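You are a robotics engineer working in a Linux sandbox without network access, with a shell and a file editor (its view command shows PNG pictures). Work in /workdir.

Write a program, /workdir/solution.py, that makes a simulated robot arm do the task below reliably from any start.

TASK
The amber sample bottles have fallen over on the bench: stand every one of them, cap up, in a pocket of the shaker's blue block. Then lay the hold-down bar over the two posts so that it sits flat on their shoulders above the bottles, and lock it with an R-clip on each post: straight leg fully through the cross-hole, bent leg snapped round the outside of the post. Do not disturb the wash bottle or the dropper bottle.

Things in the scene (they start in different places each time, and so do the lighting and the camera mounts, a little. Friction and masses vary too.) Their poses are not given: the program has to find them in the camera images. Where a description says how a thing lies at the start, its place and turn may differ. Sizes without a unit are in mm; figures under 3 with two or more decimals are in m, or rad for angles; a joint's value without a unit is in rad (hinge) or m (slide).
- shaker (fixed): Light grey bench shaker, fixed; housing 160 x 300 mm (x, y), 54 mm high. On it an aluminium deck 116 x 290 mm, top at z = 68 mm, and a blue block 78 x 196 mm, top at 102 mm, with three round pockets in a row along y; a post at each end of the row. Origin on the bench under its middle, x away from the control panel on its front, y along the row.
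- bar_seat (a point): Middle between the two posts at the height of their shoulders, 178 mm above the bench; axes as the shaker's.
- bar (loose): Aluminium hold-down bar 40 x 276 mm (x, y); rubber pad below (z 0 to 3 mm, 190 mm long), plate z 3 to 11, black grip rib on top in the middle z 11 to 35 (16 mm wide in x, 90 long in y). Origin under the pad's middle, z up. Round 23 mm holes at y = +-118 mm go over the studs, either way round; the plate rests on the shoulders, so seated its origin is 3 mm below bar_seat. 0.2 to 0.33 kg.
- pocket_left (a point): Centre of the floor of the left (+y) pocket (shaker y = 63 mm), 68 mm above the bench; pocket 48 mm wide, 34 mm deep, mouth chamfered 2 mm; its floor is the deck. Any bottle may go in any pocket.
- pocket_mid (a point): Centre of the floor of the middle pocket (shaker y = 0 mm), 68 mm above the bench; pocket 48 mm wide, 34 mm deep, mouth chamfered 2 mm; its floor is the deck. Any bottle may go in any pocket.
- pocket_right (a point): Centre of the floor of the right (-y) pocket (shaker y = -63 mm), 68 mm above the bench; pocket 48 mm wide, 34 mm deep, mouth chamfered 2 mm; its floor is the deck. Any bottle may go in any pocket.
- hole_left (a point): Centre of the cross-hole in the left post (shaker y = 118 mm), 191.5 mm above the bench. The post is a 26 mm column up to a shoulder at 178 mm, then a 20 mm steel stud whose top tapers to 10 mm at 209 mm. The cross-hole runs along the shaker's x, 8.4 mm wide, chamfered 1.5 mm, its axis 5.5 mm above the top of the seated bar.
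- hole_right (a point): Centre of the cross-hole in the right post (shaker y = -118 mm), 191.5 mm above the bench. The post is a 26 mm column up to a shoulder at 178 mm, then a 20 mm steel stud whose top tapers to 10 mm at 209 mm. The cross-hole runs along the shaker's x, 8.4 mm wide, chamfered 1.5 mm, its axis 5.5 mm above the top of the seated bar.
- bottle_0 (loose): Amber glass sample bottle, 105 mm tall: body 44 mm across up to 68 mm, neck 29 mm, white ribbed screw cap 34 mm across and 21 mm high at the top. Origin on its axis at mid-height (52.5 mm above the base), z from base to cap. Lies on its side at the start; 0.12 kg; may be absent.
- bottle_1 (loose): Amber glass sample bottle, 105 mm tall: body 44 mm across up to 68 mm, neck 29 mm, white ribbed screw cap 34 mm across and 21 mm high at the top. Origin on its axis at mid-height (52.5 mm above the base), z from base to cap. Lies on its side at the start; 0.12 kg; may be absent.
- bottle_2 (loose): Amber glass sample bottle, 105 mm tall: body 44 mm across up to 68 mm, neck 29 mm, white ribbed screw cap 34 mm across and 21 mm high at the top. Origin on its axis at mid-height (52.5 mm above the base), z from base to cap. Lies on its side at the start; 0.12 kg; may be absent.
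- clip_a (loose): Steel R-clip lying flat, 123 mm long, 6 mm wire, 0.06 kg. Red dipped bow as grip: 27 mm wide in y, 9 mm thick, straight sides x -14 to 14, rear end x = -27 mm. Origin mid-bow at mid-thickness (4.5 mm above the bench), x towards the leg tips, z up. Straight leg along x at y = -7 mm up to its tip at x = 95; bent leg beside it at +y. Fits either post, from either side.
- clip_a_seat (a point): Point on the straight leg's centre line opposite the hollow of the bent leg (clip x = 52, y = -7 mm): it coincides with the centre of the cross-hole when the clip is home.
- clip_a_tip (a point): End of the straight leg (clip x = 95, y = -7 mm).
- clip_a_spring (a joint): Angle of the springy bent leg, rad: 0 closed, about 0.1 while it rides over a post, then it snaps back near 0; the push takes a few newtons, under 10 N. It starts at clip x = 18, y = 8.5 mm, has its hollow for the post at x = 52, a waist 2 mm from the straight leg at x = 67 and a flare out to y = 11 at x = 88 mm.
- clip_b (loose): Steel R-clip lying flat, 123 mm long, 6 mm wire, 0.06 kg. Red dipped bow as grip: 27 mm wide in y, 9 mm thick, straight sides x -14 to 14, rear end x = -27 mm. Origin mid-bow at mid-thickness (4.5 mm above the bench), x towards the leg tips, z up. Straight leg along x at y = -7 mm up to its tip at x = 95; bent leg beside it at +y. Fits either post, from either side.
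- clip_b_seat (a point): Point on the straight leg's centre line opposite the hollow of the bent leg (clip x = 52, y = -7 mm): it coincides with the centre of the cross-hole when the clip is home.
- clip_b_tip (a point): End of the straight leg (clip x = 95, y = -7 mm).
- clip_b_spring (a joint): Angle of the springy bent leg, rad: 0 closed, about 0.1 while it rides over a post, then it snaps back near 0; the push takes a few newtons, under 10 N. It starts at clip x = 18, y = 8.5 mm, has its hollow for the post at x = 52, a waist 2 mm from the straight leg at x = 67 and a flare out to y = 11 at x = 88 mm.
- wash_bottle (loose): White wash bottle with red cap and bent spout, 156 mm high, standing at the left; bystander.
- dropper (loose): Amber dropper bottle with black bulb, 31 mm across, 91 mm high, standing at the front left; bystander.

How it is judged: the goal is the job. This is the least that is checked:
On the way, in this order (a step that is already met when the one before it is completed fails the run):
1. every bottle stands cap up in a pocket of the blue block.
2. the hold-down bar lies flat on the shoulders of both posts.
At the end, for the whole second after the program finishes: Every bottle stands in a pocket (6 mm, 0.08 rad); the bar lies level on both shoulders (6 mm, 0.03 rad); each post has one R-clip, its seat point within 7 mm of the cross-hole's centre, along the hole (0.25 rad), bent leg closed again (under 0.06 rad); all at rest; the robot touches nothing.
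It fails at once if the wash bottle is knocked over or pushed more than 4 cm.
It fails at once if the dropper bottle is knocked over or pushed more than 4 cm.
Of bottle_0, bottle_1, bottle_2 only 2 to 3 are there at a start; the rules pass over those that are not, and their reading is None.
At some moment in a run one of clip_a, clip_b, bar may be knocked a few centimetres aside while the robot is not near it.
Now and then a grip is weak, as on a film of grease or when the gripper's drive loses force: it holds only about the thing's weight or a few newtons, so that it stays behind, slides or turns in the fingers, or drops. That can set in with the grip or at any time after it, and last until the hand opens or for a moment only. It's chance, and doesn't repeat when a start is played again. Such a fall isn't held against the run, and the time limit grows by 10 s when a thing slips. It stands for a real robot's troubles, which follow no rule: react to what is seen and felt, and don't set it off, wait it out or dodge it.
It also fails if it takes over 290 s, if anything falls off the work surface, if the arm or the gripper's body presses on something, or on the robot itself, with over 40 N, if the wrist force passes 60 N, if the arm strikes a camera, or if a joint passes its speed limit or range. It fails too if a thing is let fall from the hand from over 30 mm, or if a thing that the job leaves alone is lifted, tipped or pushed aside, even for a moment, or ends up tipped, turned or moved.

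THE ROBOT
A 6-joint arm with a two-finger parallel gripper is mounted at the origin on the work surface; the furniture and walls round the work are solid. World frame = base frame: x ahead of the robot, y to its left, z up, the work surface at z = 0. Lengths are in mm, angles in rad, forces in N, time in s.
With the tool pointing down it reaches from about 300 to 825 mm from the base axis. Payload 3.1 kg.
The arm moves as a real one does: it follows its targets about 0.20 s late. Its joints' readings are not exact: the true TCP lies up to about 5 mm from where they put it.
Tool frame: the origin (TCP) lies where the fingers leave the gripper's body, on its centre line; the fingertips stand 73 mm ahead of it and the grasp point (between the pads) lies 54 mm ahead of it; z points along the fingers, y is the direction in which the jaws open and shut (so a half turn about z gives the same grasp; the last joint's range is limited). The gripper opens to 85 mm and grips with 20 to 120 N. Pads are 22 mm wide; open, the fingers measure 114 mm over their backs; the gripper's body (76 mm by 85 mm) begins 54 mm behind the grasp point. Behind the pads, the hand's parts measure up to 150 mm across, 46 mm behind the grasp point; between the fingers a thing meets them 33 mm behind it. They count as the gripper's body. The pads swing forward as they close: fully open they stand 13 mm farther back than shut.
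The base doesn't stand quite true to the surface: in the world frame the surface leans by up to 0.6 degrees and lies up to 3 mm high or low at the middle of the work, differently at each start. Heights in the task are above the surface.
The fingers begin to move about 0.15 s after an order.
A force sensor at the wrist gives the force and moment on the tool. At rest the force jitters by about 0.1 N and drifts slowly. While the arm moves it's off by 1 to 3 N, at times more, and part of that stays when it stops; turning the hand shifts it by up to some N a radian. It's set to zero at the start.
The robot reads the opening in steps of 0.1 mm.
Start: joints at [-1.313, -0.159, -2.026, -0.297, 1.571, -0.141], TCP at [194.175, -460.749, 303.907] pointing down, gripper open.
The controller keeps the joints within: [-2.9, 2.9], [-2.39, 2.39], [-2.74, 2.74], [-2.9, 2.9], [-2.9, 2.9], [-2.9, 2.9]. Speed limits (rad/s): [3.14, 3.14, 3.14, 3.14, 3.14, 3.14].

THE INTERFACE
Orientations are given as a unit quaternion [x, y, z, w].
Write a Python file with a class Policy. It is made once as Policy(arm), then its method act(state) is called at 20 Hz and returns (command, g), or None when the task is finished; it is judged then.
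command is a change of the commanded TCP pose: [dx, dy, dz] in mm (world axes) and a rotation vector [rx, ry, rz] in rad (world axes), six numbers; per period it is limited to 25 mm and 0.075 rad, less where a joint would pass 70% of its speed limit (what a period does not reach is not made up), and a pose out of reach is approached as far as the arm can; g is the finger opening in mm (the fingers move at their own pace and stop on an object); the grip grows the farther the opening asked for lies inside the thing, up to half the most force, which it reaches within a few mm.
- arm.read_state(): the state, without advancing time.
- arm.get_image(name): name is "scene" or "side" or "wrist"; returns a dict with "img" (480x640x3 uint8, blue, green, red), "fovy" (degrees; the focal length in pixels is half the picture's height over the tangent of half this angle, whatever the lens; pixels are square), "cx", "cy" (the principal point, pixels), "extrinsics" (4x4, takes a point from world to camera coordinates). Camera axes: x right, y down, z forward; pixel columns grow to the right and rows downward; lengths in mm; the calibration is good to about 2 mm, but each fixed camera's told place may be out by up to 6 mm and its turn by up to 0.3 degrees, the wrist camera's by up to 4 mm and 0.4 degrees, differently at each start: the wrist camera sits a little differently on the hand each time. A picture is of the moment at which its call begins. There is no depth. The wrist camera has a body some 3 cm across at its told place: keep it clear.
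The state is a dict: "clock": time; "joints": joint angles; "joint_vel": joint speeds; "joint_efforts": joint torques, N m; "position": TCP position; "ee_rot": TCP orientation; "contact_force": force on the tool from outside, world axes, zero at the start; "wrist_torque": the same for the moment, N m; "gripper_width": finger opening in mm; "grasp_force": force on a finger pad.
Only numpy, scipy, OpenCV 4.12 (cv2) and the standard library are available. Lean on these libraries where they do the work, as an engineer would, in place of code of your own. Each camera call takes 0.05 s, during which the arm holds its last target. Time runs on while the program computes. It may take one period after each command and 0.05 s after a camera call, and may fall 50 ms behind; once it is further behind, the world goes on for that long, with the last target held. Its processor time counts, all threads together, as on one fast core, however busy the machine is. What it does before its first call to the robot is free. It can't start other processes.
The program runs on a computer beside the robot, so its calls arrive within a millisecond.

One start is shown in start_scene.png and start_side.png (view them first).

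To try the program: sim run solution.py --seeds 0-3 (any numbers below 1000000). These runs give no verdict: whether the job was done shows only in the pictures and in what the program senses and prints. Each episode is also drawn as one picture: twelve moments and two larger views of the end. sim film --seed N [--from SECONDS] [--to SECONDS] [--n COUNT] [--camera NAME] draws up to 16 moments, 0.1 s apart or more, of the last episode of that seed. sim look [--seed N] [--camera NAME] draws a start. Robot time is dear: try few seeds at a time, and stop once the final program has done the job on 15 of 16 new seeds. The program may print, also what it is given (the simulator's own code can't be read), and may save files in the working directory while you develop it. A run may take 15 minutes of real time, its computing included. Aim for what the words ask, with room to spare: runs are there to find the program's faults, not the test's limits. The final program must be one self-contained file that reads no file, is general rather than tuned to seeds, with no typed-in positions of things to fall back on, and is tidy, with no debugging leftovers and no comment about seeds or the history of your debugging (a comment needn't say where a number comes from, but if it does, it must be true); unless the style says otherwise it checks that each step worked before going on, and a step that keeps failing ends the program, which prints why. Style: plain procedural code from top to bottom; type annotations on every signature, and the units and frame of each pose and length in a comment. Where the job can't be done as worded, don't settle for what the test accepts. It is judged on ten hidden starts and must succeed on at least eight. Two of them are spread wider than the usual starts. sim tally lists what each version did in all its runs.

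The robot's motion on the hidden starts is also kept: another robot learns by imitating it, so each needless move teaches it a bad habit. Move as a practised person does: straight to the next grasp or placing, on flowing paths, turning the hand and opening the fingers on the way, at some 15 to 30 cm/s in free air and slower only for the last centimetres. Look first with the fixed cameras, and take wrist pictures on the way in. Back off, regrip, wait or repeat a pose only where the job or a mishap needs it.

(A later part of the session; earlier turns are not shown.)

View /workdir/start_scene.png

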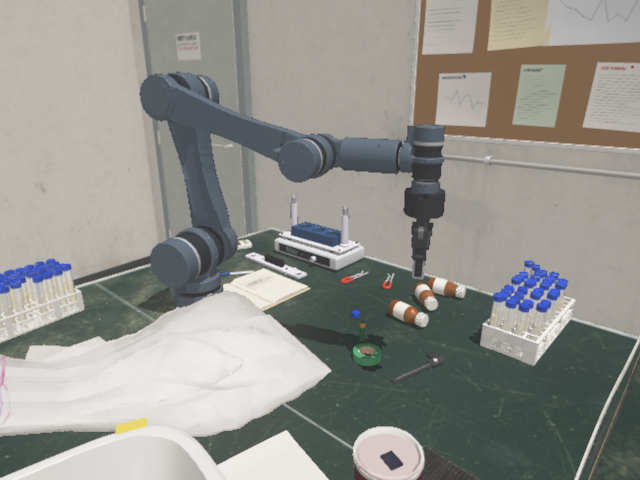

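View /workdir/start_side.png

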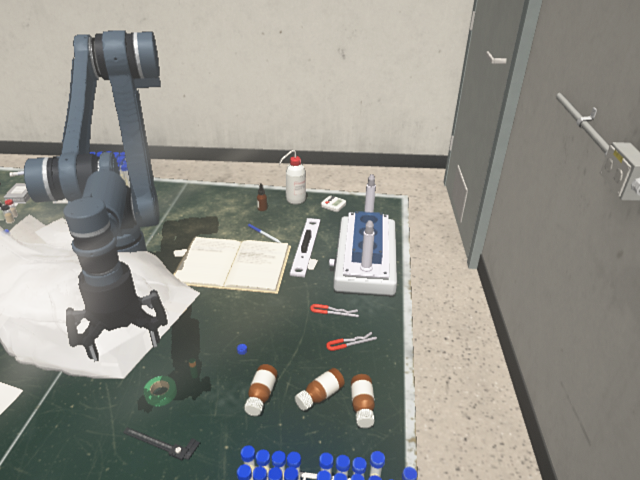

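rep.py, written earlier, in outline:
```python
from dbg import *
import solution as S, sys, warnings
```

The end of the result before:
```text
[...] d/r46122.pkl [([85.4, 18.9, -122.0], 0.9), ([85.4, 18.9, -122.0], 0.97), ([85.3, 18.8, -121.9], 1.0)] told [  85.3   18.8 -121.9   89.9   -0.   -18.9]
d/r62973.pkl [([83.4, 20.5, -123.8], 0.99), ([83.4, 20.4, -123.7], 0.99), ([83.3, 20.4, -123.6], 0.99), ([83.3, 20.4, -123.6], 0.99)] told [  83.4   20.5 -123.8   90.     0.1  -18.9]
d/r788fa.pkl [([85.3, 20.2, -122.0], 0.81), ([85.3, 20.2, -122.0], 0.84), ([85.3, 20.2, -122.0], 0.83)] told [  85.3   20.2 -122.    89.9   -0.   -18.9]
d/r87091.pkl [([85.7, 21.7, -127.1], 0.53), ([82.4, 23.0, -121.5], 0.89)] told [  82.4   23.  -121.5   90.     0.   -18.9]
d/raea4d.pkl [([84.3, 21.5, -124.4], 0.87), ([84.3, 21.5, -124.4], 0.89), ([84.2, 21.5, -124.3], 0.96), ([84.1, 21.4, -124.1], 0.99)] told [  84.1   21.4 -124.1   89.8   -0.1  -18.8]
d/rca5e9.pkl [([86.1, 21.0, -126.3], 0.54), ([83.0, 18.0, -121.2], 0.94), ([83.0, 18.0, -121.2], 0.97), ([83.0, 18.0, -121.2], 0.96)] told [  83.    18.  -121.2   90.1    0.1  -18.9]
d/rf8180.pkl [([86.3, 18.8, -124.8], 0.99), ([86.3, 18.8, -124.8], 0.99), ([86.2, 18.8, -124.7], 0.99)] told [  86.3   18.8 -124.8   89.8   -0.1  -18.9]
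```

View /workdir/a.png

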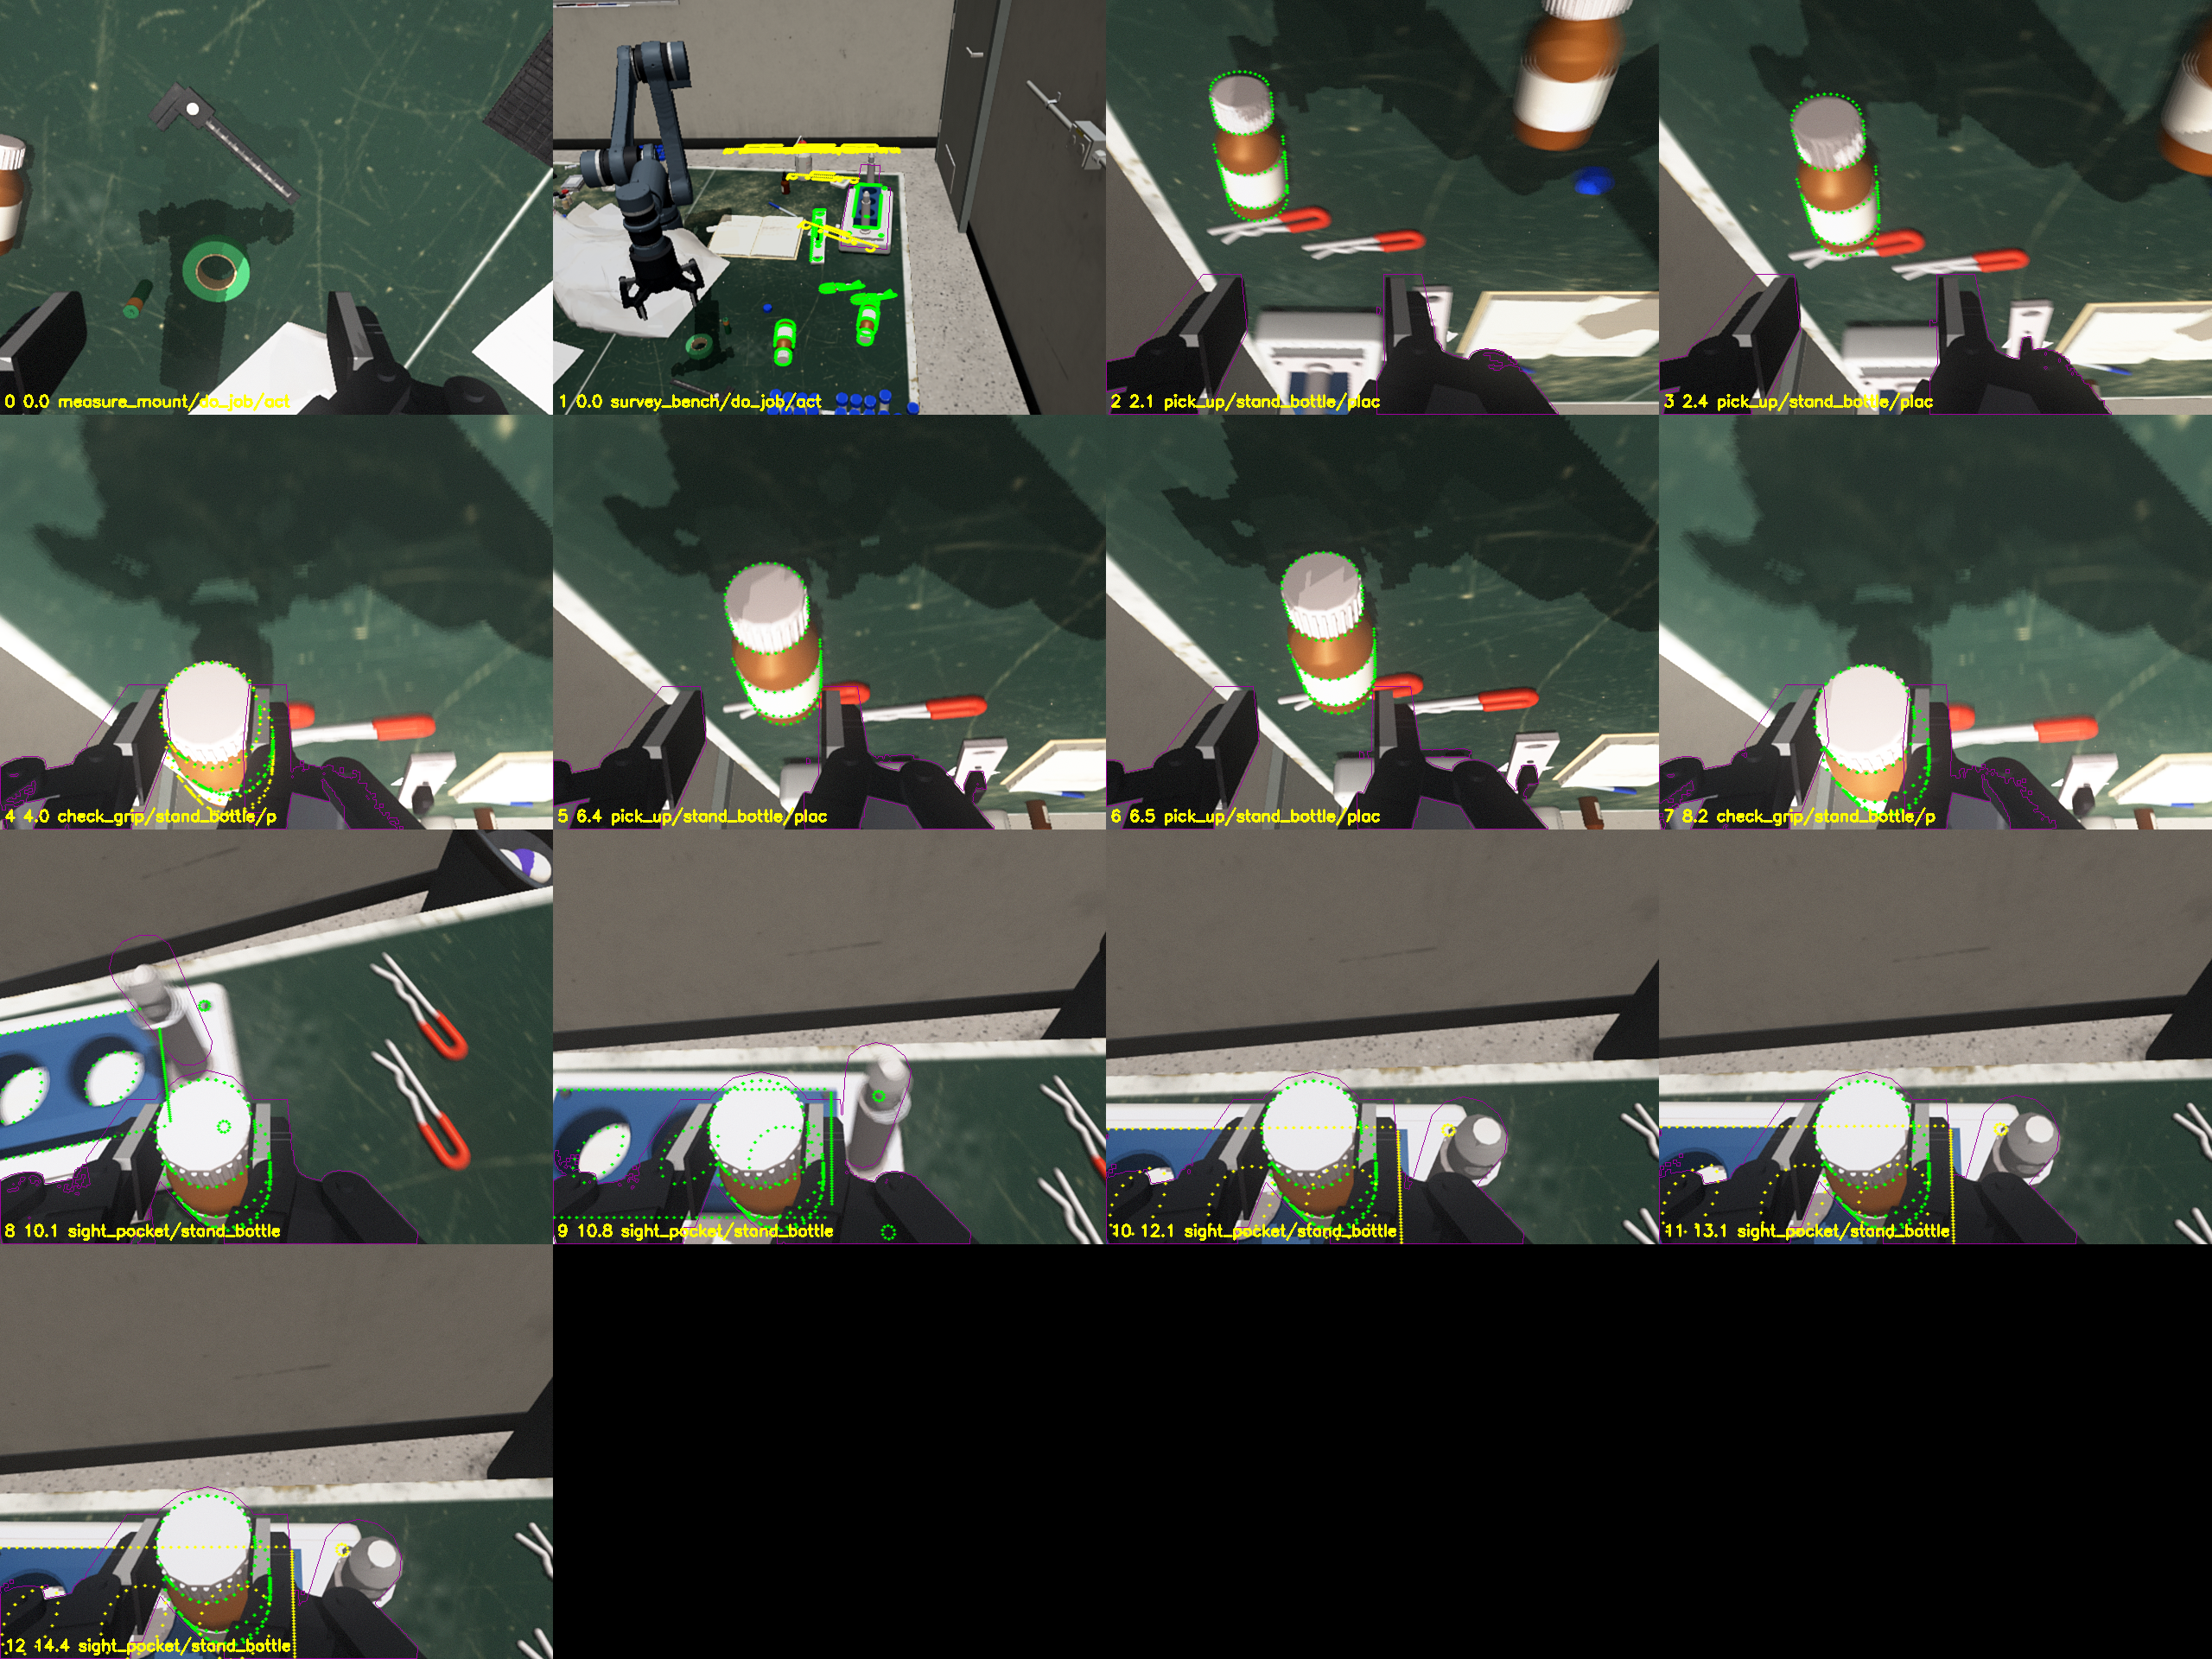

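```bash
cd /workdir && cat > t21.py <<'E'
import sys,glob; sys.argv=['x','87091']
from rep import *
ims=[]
for i in (8,9):
    x=[f for f in L['fits'] if f[0]==i and f[1]=='shaker_outline'][0];v=V(i);v.hidden=np.unpackbits(x[6]).reshape(480,640)
    ims.append(draw(S,v,S.shaker_outline,x[4],3)[300:1440,:1200])
    print(i,show(x[3]))
    for dy in range(-12,13,3):
        p,q=S.fit(v,S.shaker_outline,x[4]@S.pose_at((0,dy,0)),(10,15,5,.004,.004,.04),(9,4,2));print(dy,show(p),round(q,2))
cv2.imwrite('a.png',grid(ims,2))
print([(round(L['views'][f[0]][0],1),show(f[4])[:4].round(1).tolist(),round(f[5],2)) for f in L['fits'] if f[2].startswith('measure_sh')])
E
python3 t21.py
```

View /workdir/a.png

```text
8 [609.78 154.12  -0.    -6.18   0.    -0.  ]
-12 [607.46 157.87  -4.85  -6.26   0.01   0.03] 0.6
-9 [607.48 157.94  -4.91  -6.21   0.     0.04] 0.59
-6 [607.47 158.13  -4.88  -6.21   0.01   0.04] 0.57
-3 [607.89 162.39  -4.82  -6.    -0.06   0.04] 0.67
0 [607.81 162.39  -4.67  -6.01  -0.06   0.04] 0.64
3 [607.9  162.49  -4.77  -6.12  -0.04   0.04] 0.65
6 [608.13 164.65  -4.75  -6.21  -0.01   0.02] 0.51
9 [608.18 165.17  -4.65  -6.22  -0.03   0.03] 0.53
12 [608.6  168.99  -4.65  -6.22  -0.03   0.02] 0.43
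9 [607.81 162.43  -4.7   -6.03  -0.03   0.02]
-12 [607.03 147.97  -4.86  -6.62  -0.02   0.02] 0.38
-9 [608.6  158.2   -5.63  -6.56  -0.04   0.05] 0.69
-6 [608.58 158.2   -5.6   -6.56  -0.04   0.05] 0.69
-3 [608.58 158.2   -5.6   -6.56  -0.04   0.05] 0.69
0 [608.6  158.21  -5.63  -6.56  -0.04   0.05] 0.69
3 [607.64 157.12  -3.76  -6.6   -0.03   0.04] 0.69
6 [607.74 157.18  -3.96  -6.58  -0.03   0.04] 0.67
9 [607.63 157.06  -3.74  -6.58  -0.03   0.05] 0.69
12 [614.2  173.53 -14.03  -6.53  -0.03   0.03] 0.68
[(10.1, [607.8, 162.4, -4.7, -6.0], 0.67), (10.8, [608.8, 162.0, -4.7, -6.0], 0.47), (12.1, [608.8, 162.3, -4.7, -6.0], 0.35), (13.1, [608.9, 162.3, -4.7, -6.0], 0.43), (14.4, [608.8, 162.3, -4.7, -6.0], 0.44), (25.1, [607.8, 162.4, -4.6, -6.0], 0.77), (25.7, [608.8, 162.1, -4.6, -6.0], 0.46), (27.1, [608.7, 162.3, -4.6, -6.0], 0.5), (28.1, [608.9, 162.3, -4.6, -6.0], 0.5), (29.4, [608.8, 162.3, -4.6, -6.0], 0.44), (43.0, [607.8, 162.5, -4.6, -6.0], 0.74), (43.6, [608.7, 162.2, -4.6, -6.1], 0.5), (45.0, [608.7, 162.4, -4.6, -6.1], 0.34), (46.0, [608.7, 162.4, -4.6, -6.0], 0.45), (47.0, [608.8, 162.4, -4.6, -6.1], 0.36), (57.5, [607.8, 162.5, -4.6, -6.0], 0.78), (58.2, [608.7, 162.2, -4.6, -6.1], 0.46), (59.5, [608.7, 162.3, -4.6, -6.1], 0.41), (60.6, [608.7, 162.4, -4.6, -6.1], 0.5), (62.0, [608.7, 162.4, -4.6, -6.1], 0.39)]
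```

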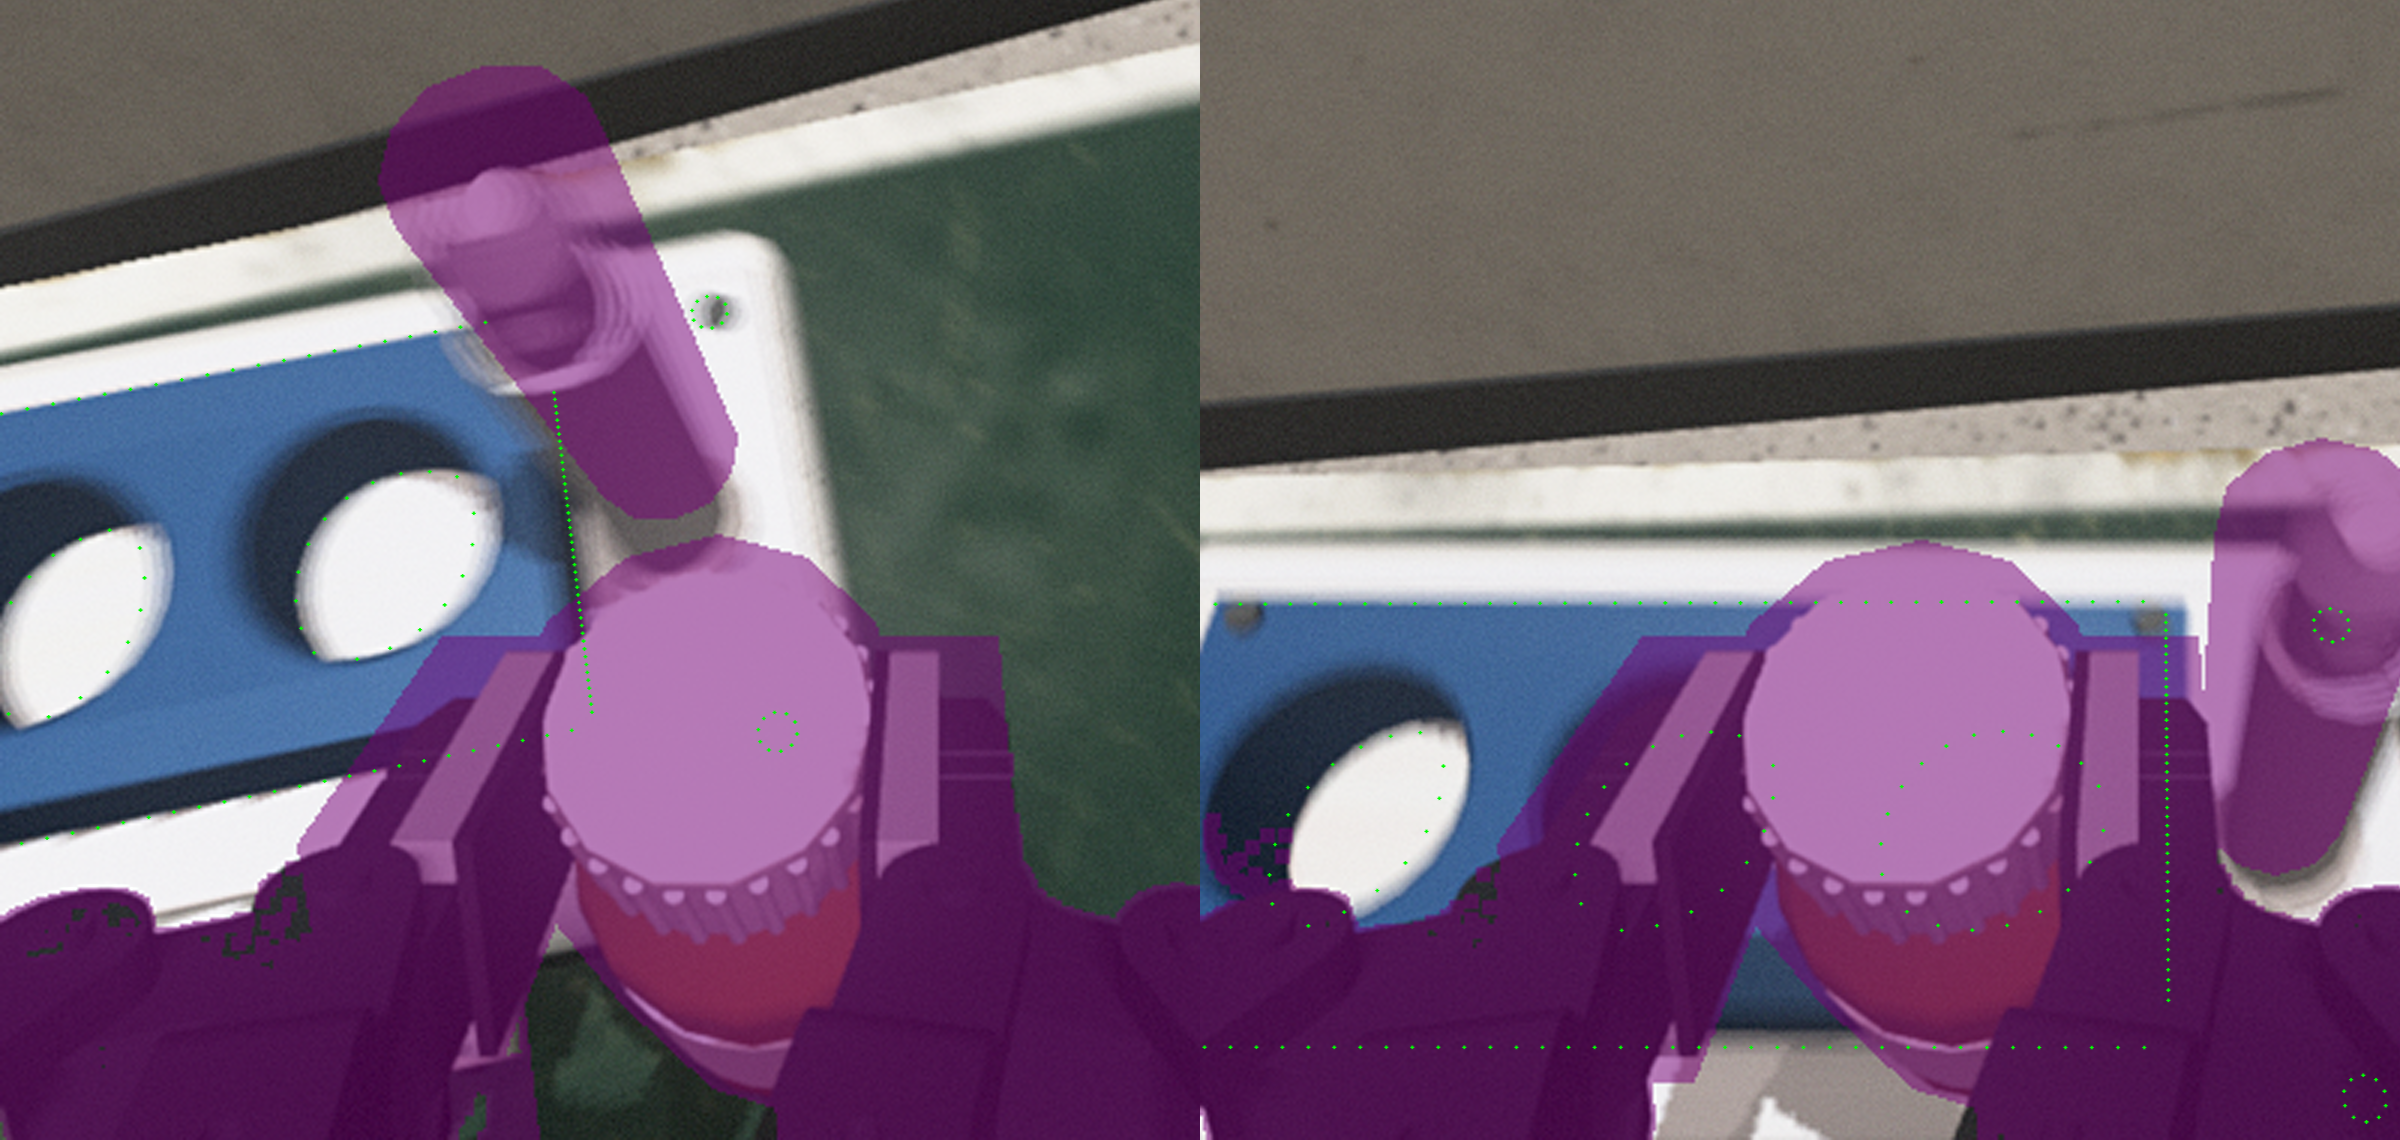

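```bash
cd /workdir && cat > t22.py <<'E'
import sys,glob; sys.argv=['x','87091']
import rep
from rep import *
def H(s):
    h=np.eye(4);h[:3,:3]=R.from_quat(s['ee_rot']).as_matrix();h[:3,3]=s['position']+54*h[:3,2];return h
for f in sorted(glob.glob('d/r*.pkl')):
    L=rep.L=pickle.load(open(f,'rb'));ts=np.array([s[0]['clock'] for s in L['st']]);out=[]
    def vel(i,pt):
        k=np.abs(ts-L['views'][i][0]).argmin();a,b=H(L['st'][k-1][0]),H(L['st'][k][0])
        return (S.carry_points(b@np.linalg.inv(a),pt)-pt)/(ts[k]-ts[k-1])
    sh=[x for x in L['fits'] if x[2].startswith('measure_sh') and x[5]>.45]
    print(f[3:8],'mean',round(L['views'][0][3].mean()),'noise',round(float(np.median(np.abs(cv2.Laplacian(L['views'][0][3][:,:,1].astype(np.float32),-1)))),1))
    for x in sh[:9]:
        v=V(x[0]);v.hidden=np.unpackbits(x[6]).reshape(480,640)
        p,q=S.best_of([S.fit(v,S.shaker_outline,sh[-1][4]@S.pose_at((0,d,0)),(5,5,.5,.001,.001,.002),(9,4,2)) for d in (-4,0,4)])
        c=np.array([0,0,90.]);d=S.carry_points(p,c)-S.carry_points(sh[-1][4],c)
        print('    ',round(L['views'][x[0]][0],1),x[2][15:25],'v',vel(x[0],S.carry_points(p,c)).round(),'free',d.round(1),round(q,2),'used',(S.carry_points(x[4],c)-S.carry_points(sh[-1][4],c)).round(1))
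E
python3 t22.py | head -130
```

```text
09742 mean 77 noise 10.0
     6.0 look/stand v [ 23. 216.  63.] free [-1.6  0.6  0.4] 0.92 used [-1.6  0.6  0.5]
     6.6 look/stand v [188.  54.  -5.] free [-1.4  0.3 -0.2] 0.93 used [-1.6  0.4  0.1]
     19.1 look/stand v [-37. 214.  75.] free [-0.7  0.6 -0. ] 0.97 used [-0.7  0.6  0. ]
     19.8 look/stand v [202.  39.  26.] free [-1.1  0.5  0.2] 0.92 used [-1.1  0.5  0.1]
     27.6 look/stand v [ 23. 235.  77.] free [-0.1  1.3  0. ] 0.95 used [-0.3  1.3  0.1]
     38.1 look/stand v [ 26. 235.  78.] free [-0.1  1.3  0. ] 0.96 used [-0.2  1.4  0. ]
     45.5 lay_bar/fe v [ 182. -146.   54.] free [-0.1 -0.1 -0. ] 0.97 used [-0.1 -0.1  0. ]
     52.6 lock_post/ v [ 62. 168.  -6.] free [-1.4 -1.3 -0. ] 1.0 used [-1.4 -1.3  0. ]
     53.5 lock_post/ v [ 9. -4.  1.] free [-1.4 -1.2 -0. ] 1.0 used [-1.4 -1.2  0. ]
0fe62 mean 71 noise 10.0
     5.8 sight_pock v [-56. 191.  81.] free [-0.1  0.1 -0.1] 0.91 used [-0.1  0.   0.1]
     6.5 sight_pock v [197.  59.   6.] free [-0.3  0.5  0.1] 0.95 used [-0.4  0.3  0.2]
     15.1 sight_pock v [ 35. 216.  61.] free [-0.5 -0.7 -0.1] 0.94 used [-0.5 -0.7  0.1]
     15.7 sight_pock v [203.  50.  21.] free [-0.6 -1.   0. ] 0.87 used [-0.5 -1.  -0. ]
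     22.5 lay_bar/pl v [232.   5. 166.] free [-0.8 -0.4 -0. ] 1.0 used [-0.8 -0.4 -0. ]
     30.6 thread_cli v [-11. 173. -82.] free [-0.6 -2.  -0. ] 1.0 used [-0.7 -1.9 -0.1]
     31.3 thread_cli v [24. -5.  4.] free [-1.2 -2.  -0. ] 1.0 used [-1.2 -2.1 -0.1]
     38.1 thread_cli v [ -7. 278. 172.] free [ 0.2 -0.5  0. ] 1.0 used [ 0.2 -0.5 -0. ]
     38.8 thread_cli v [38. -3.  1.] free [-0.   0.1  0. ] 0.96 used [0. 0. 0.]
1c637 mean 73 noise 10.0
     6.2 look/stand v [-38. 143.  28.] free [-0.5 -0.2 -0. ] 0.85 used [-0.5 -0.2 -0.1]
     6.8 look/stand v [171.  94. -14.] free [-0.5 -0.5  0.1] 0.9 used [-0.6 -0.5 -0. ]
     15.6 look/stand v [  4. 219.  74.] free [-0.5  0.5 -0.2] 0.93 used [-0.5  0.5 -0.2]
     16.2 look/stand v [178.  81. -10.] free [-0.9  0.1  0.2] 1.0 used [-0.8  0.1  0.1]
     22.8 lay_bar/fe v [234.  27.  86.] free [-0.3 -1.1 -0. ] 0.88 used [-0.3 -1.1  0. ]
     30.5 lock_post/ v [-46. 157. -91.] free [ 0.2 -1.6 -0. ] 0.85 used [-0.1 -1.6 -0. ]
     31.3 lock_post/ v [13. -1.  4.] free [-0.7 -1.8 -0. ] 0.77 used [-0.7 -1.8  0. ]
     39.1 lock_post/ v [ 8. -2.  2.] free [-0.   0.5  0. ] 0.85 used [0. 0. 0.]
3124c mean 78 noise 10.0
     5.9 sight_pock v [ 27. 263. 104.] free [-1.1 -0.6 -0. ] 0.9 used [-1.1 -0.6 -0. ]
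     6.5 sight_pock v [181.  86. -12.] free [-1.4 -1.  -0.1] 0.92 used [-1.4 -1.  -0.1]
     14.9 sight_pock v [ 13. 195.  46.] free [-0.1 -0.1 -0. ] 0.91 used [-0.3 -0.  -0. ]
     15.5 sight_pock v [177.  73. -13.] free [-0.7 -0.5 -0.1] 0.83 used [-0.7 -0.4 -0.1]
     23.7 sight_pock v [-40. 202.  71.] free [-0.8 -0.5  0. ] 0.93 used [-0.7 -0.5 -0.1]
     24.4 sight_pock v [177.  73. -10.] free [-1.1 -0.8  0.1] 0.85 used [-1.  -0.8  0.1]
     30.9 lay_bar/pl v [239.  12.  60.] free [-1.  -1.3 -0.1] 0.83 used [-0.9 -1.3 -0. ]
     39.2 thread_cli v [ 53. 277.  -9.] free [-0.8 -2.5 -0. ] 0.79 used [-0.7 -2.3 -0.1]
     39.9 thread_cli v [22. -3.  2.] free [-0.8 -2.7 -0. ] 1.0 used [-0.8 -2.7 -0.1]
36ac0 mean 77 noise 10.0
     6.5 sight_pock v [ 12. 200.  49.] free [-0.2 -0.8 -0.1] 0.88 used [-0.2 -0.7 -0.1]
     7.1 sight_pock v [193.  40. -14.] free [-0.3 -0.6 -0.2] 0.91 used [-0.2 -0.6 -0.2]
     16.8 sight_pock v [ 37. 210.  50.] free [ 1.5 -1.2 -0.2] 0.97 used [ 1.5 -1.2 -0.3]
     17.4 sight_pock v [203.  59.  14.] free [ 0.8 -1.1  0.4] 0.91 used [ 1.  -1.1  0.3]
     26.6 sight_pock v [ -3. 211.  53.] free [ 1.5 -1.2 -0.2] 0.98 used [ 1.3 -1.1  0. ]
     27.2 sight_pock v [195.  47.  -0.] free [ 1.3 -1.6  0. ] 0.8 used [ 1.3 -1.5  0.1]
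     34.1 lay_bar/pl v [258.  12. 134.] free [-0.6 -1.5 -0.1] 0.92 used [-0.6 -1.5 -0.1]
     42.1 thread_cli v [-35. 149. -86.] free [-1.  -2.1 -0. ] 1.0 used [-1.  -2.  -0.1]
     52.5 thread_cli v [-31. 147. -85.] free [-0.8 -2.  -0. ] 1.0 used [-0.8 -2.  -0.1]
3801b mean 79 noise 10.0
     5.8 sight_pock v [ 54. 231.  59.] free [-0.4 -0.6 -0.7] 0.92 used [-0.3 -0.6 -0.9]
     6.5 sight_pock v [162.  58. -16.] free [-0.5 -0.9 -0.2] 0.93 used [-0.3 -1.1 -0.8]
     15.2 sight_pock v [ -2. 191.  67.] free [ 1.  -1.1 -0.2] 0.94 used [ 1.4 -1.2 -0.6]
     15.9 sight_pock v [194.  53.   1.] free [ 0.9 -1.   0.4] 0.93 used [ 0.9 -1.   0.3]
     27.2 sight_pock v [-32. 159.  62.] free [-0.3 -0.1 -0.2] 0.99 used [-0.5 -0.1  0.1]
     27.9 sight_pock v [182.  39. -15.] free [-0.2 -0.1 -0.1] 1.0 used [-0.3 -0.1 -0. ]
     34.4 lay_bar/pl v [246.  24. 166.] free [ 0.  0. -0.] 1.0 used [0. 0. 0.]
3d173 mean 76 noise 10.0
     5.3 sight_pock v [-46. 162.  22.] free [-0.7 -0.1  0. ] 0.59 used [-1.2 -0.1  0.1]
     6.0 sight_pock v [180.  79.  15.] free [ 0.1 -4.  -0. ] 0.0 used [-1.2  0.2  0.1]
     17.1 sight_pock v [ 13. 169.  15.] free [-0.3 -1.  -0.4] 0.92 used [-0.9 -0.6 -0.1]
     17.8 sight_pock v [182.  63. -10.] free [-0.2 -1.1 -0.5] 0.85 used [-0.8 -0.2 -0. ]
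     24.0 lay_bar/pl v [ 219. -114.  103.] free [-1.2 -2.4 -0. ] 0.92 used [-1.1 -2.5 -0.1]
     31.6 thread_cli v [-38. 130. -88.] free [-1.1 -2.5 -0. ] 0.91 used [-1.1 -2.4 -0.1]
     32.4 thread_cli v [ 27. -10.   4.] free [-1.2 -2.5 -0. ] 0.95 used [-1.2 -2.5 -0.1]
     39.2 thread_cli v [ 33. 277. 198.] free [0.3 0.2 0. ] 1.0 used [ 0.2 -1.7 -0. ]
     39.9 thread_cli v [27. -5.  2.] free [ 0.  -0.1  0. ] 1.0 used [ 0.  -0.2 -0. ]
46122 mean 76 noise 10.0
     6.4 sight_pock v [ -6. 190.  36.] free [-0.3  1.5 -0.2] 0.94 used [-0.1  1.9 -0.7]
     7.0 sight_pock v [188.  27. -11.] free [-0.5  0.7  0.2] 0.88 used [-0.1  1.  -0.6]
     15.9 sight_pock v [  5. 153.  40.] free [ 0.1 -0.1 -0.2] 0.94 used [ 0.2 -0.2 -0.3]
     16.6 sight_pock v [189.  41.  -6.] free [ 1.2 -0.6 -0.3] 0.68 used [ 1.1 -1.1 -0.8]
     18.0 sight_pock v [-4. -2. 30.] free [-0.3 -0.6 -0.1] 0.85 used [-0.3 -0.7 -0.2]
     24.2 lay_bar/pl v [231.  31. 136.] free [-0.2 -0.4  0.1] 0.87 used [-0.2 -0.5  0. ]
     32.5 thread_cli v [ -7. 122. -60.] free [-1.2 -1.1 -0. ] 1.0 used [-1.2 -1.1 -0. ]
     33.1 thread_cli v [ 34. -19.   3.] free [-1.1 -1.8 -0. ] 1.0 used [-1.1 -1.7 -0. ]
     40.8 thread_cli v [ 19. 219.  -4.] free [0.2 1.6 0. ] 0.96 used [-0.2 -1.8 -0. ]
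62973 mean 77 noise 10.0
     5.5 sight_pock v [ -0. 210.  34.] free [-1.2 -0.2 -0.1] 0.93 used [-0.2 -0.  -1.6]
     6.2 sight_pock v [194.  49.   6.] free [-0.7  0.2 -0. ] 0.95 used [-0.1 -0.2 -1.5]
     15.7 sight_pock v [  8. 149.  25.] free [ 0.9 -1.3  0.1] 0.92 used [ 1.6 -1.9 -0.5]
     16.3 sight_pock v [197.  35.  11.] free [ 1.1 -1.7  0.2] 0.85 used [ 1.4 -2.2 -0.1]
     27.3 lay_bar/pl v [212. -85.  54.] free [ 0.6 -1.5  0.1] 0.92 used [ 0.7 -1.5 -0. ]
     35.4 thread_cli v [-37. 162. -91.] free [-0.2 -1.9 -0. ] 1.0 used [-0.1 -1.9 -0.1]
     36.0 thread_cli v [21. -4.  2.] free [-0.1 -1.8 -0. ] 1.0 used [-0.1 -2.1 -0.1]
     43.5 thread_cli v [-53. 312.  -3.] free [-0.  -0.5  0. ] 1.0 used [-0.  -0.5 -0. ]
     44.1 thread_cli v [33. -3.  2.] free [0.  0.3 0. ] 1.0 used [0. 0. 0.]
788fa mean 78 noise 10.0
     5.6 sight_pock v [ 70. 259. 111.] free [-0.8 -0.5 -0.2] 0.86 used [-0.8 -0.5 -0.3]
     6.3 sight_pock v [188.  57. -10.] free [-0.9 -0.6  0.2] 0.85 used [-0.9 -0.6  0.2]
     14.8 sight_pock v [-91. 195.  16.] free [-0.3  0.1 -0.1] 0.9 used [-0.4  0.1  0.1]
     15.4 sight_pock v [194.  56.  16.] free [-0.4 -0.1 -0.1] 0.83 used [-0.5 -0.   0. ]
     23.5 sight_pock v [ 10. 222.  82.] free [-0.7 -0.2 -0.2] 0.95 used [-0.7 -0.2 -0.2]
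     24.1 sight_pock v [185.  50. -12.] free [-0.8 -0.5  0.1] 0.86 used [-0.7 -0.6 -0.1]
     30.7 lay_bar/pl v [230.  88. 129.] free [-0.7 -0.1  0. ] 1.0 used [-0.7  0.  -0.1]
     39.2 thread_cli v [-56. 124. -92.] free [-0.7 -1.6  0. ] 1.0 used [-0.7 -1.5 -0.1]
     39.9 thread_cli v [ 27. -13.   4.] free [-0.9 -1.6  0. ] 1.0 used [-0.9 -1.6 -0.1]
87091 mean 79 noise 10.0
     10.1 sight_pock v [-55. 194.  71.] free [-0.9  0.  -0. ] 0.67 used [-0.9  0.1 -0.1]
     10.8 sight_pock v [181.  64. -17.] free [-0.3 -4.5 -0.1] 0.64 used [ 0.1 -0.3 -0.1]
     25.1 sight_pock v [-56. 206.  73.] free [-0.9  0.1  0. ] 0.79 used [-0.9  0.1 -0.1]
     25.7 sight_pock v [186.  39.  -9.] free [-0.4 -4.8 -0. ] 0.64 used [ 0.1 -0.2 -0. ]
     27.1 sight_pock v [-5. -3. 48.] free [-0.6 -5.8  0. ] 0.88 used [ 0. -0. -0.]
     28.1 sight_pock v [-2. -1. 51.] free [-0.5 -5.8  0. ] 0.88 used [ 0.2 -0.  -0. ]
     43.0 sight_pock v [-59. 208.  72.] free [-0.9  0.2 -0. ] 0.74 used [-0.9  0.2 -0. ]
     43.6 sight_pock v [185.  39. -11.] free [-0.4 -4.8 -0. ] 0.67 used [-0.  -0.1 -0. ]
     57.5 sight_pock v [-59. 209.  73.] free [-0.9  0.2 -0. ] 0.79 used [-0.9  0.1 -0. ]
aea4d mean 73 noise 10.0
     5.7 sight_pock v [-36. 239.  92.] free [-0.4  0.4 -0. ] 0.47 used [ 0.5 10.1 -0.3]
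     6.3 sight_pock v [-0. 14.  9.] free [-0.7  0.9  0. ] 0.91 used [-0.7  0.9  0.1]
     7.0 sight_pock v [181.  26. -15.] free [-0.4  0.6 -0. ] 0.75 used [-0.4  0.6  0. ]
     18.6 sight_pock v [185.  66.  -3.] free [-0.3  0.5 -0. ] 0.59 used [-0.3  0.6  0. ]
     25.2 lay_bar/pl v [220.  32.  16.] free [-0.8 -0.3 -0. ] 0.96 used [-0.8 -0.2  0. ]
     33.0 thread_cli v [-33. 145. -70.] free [-1.4  0.1 -0. ] 0.92 used [-1.4  0.1 -0. ]
     33.7 thread_cli v [ 34. -12.   2.] free [-1.1 -2.  -0. ] 0.98 used [-1.1 -2.  -0. ]
     41.3 thread_cli v [15. -1.  4.] free [0.1 0.8 0. ] 1.0 used [0. 0. 0.]
ca5e9 mean 79 noise 10.0
     5.9 sight_pock v [ 47. 223.  97.] free [-1.  -0.3  0. ] 0.92 used [-1.  -0.3  0. ]
     6.5 sight_pock v [194.  46.  -7.] free [-1.1 -0.5  0. ] 0.93 used [-1.1 -0.5  0. ]
     15.1 sight_pock v [-55. 200.  74.] free [-0.5  0.1  0. ] 0.97 used [-0.6  0.   0.1]
     15.7 sight_pock v [190.  59.   4.] free [-0.7 -0.2  0.2] 0.93 used [-0.7 -0.2  0.2]
     42.9 sight_pock v [ -5. 218.  80.] free [-0.   0.6 -0.1] 0.95 used [-0.2  0.6 -0. ]
     43.5 sight_pock v [188.  54.  -7.] free [-0.5  0.3  0.1] 1.0 used [-0.5  0.2  0.1]
     50.4 lay_bar/pl v [248.  29. 163.] free [-0.1  0.  -0. ] 1.0 used [-0.1  0.   0.1]
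     58.2 thread_cli v [ 21. 194. -14.] free [-1.3 -1.7 -0. ] 1.0 used [-1.3 -1.6  0. ]
     58.9 thread_cli v [19. -5.  1.] free [-1.1 -1.7 -0. ] 1.0 used [-1.1 -1.7  0. ]
f8180 mean 74 noise 10.0
     6.0 sight_pock v [ 50. 227.  87.] free [0.3 1.9 0.2] 0.92 used [0.3 1.9 0.3]
     6.6 sight_pock v [188.  58. -17.] free [0.4 1.  0.1] 0.86 used [0.3 1.1 0.3]
     14.8 sight_pock v [-28. 210.  81.] free [ 0.3  2.3 -0. ] 0.98 used [0.2 2.2 0.3]
```

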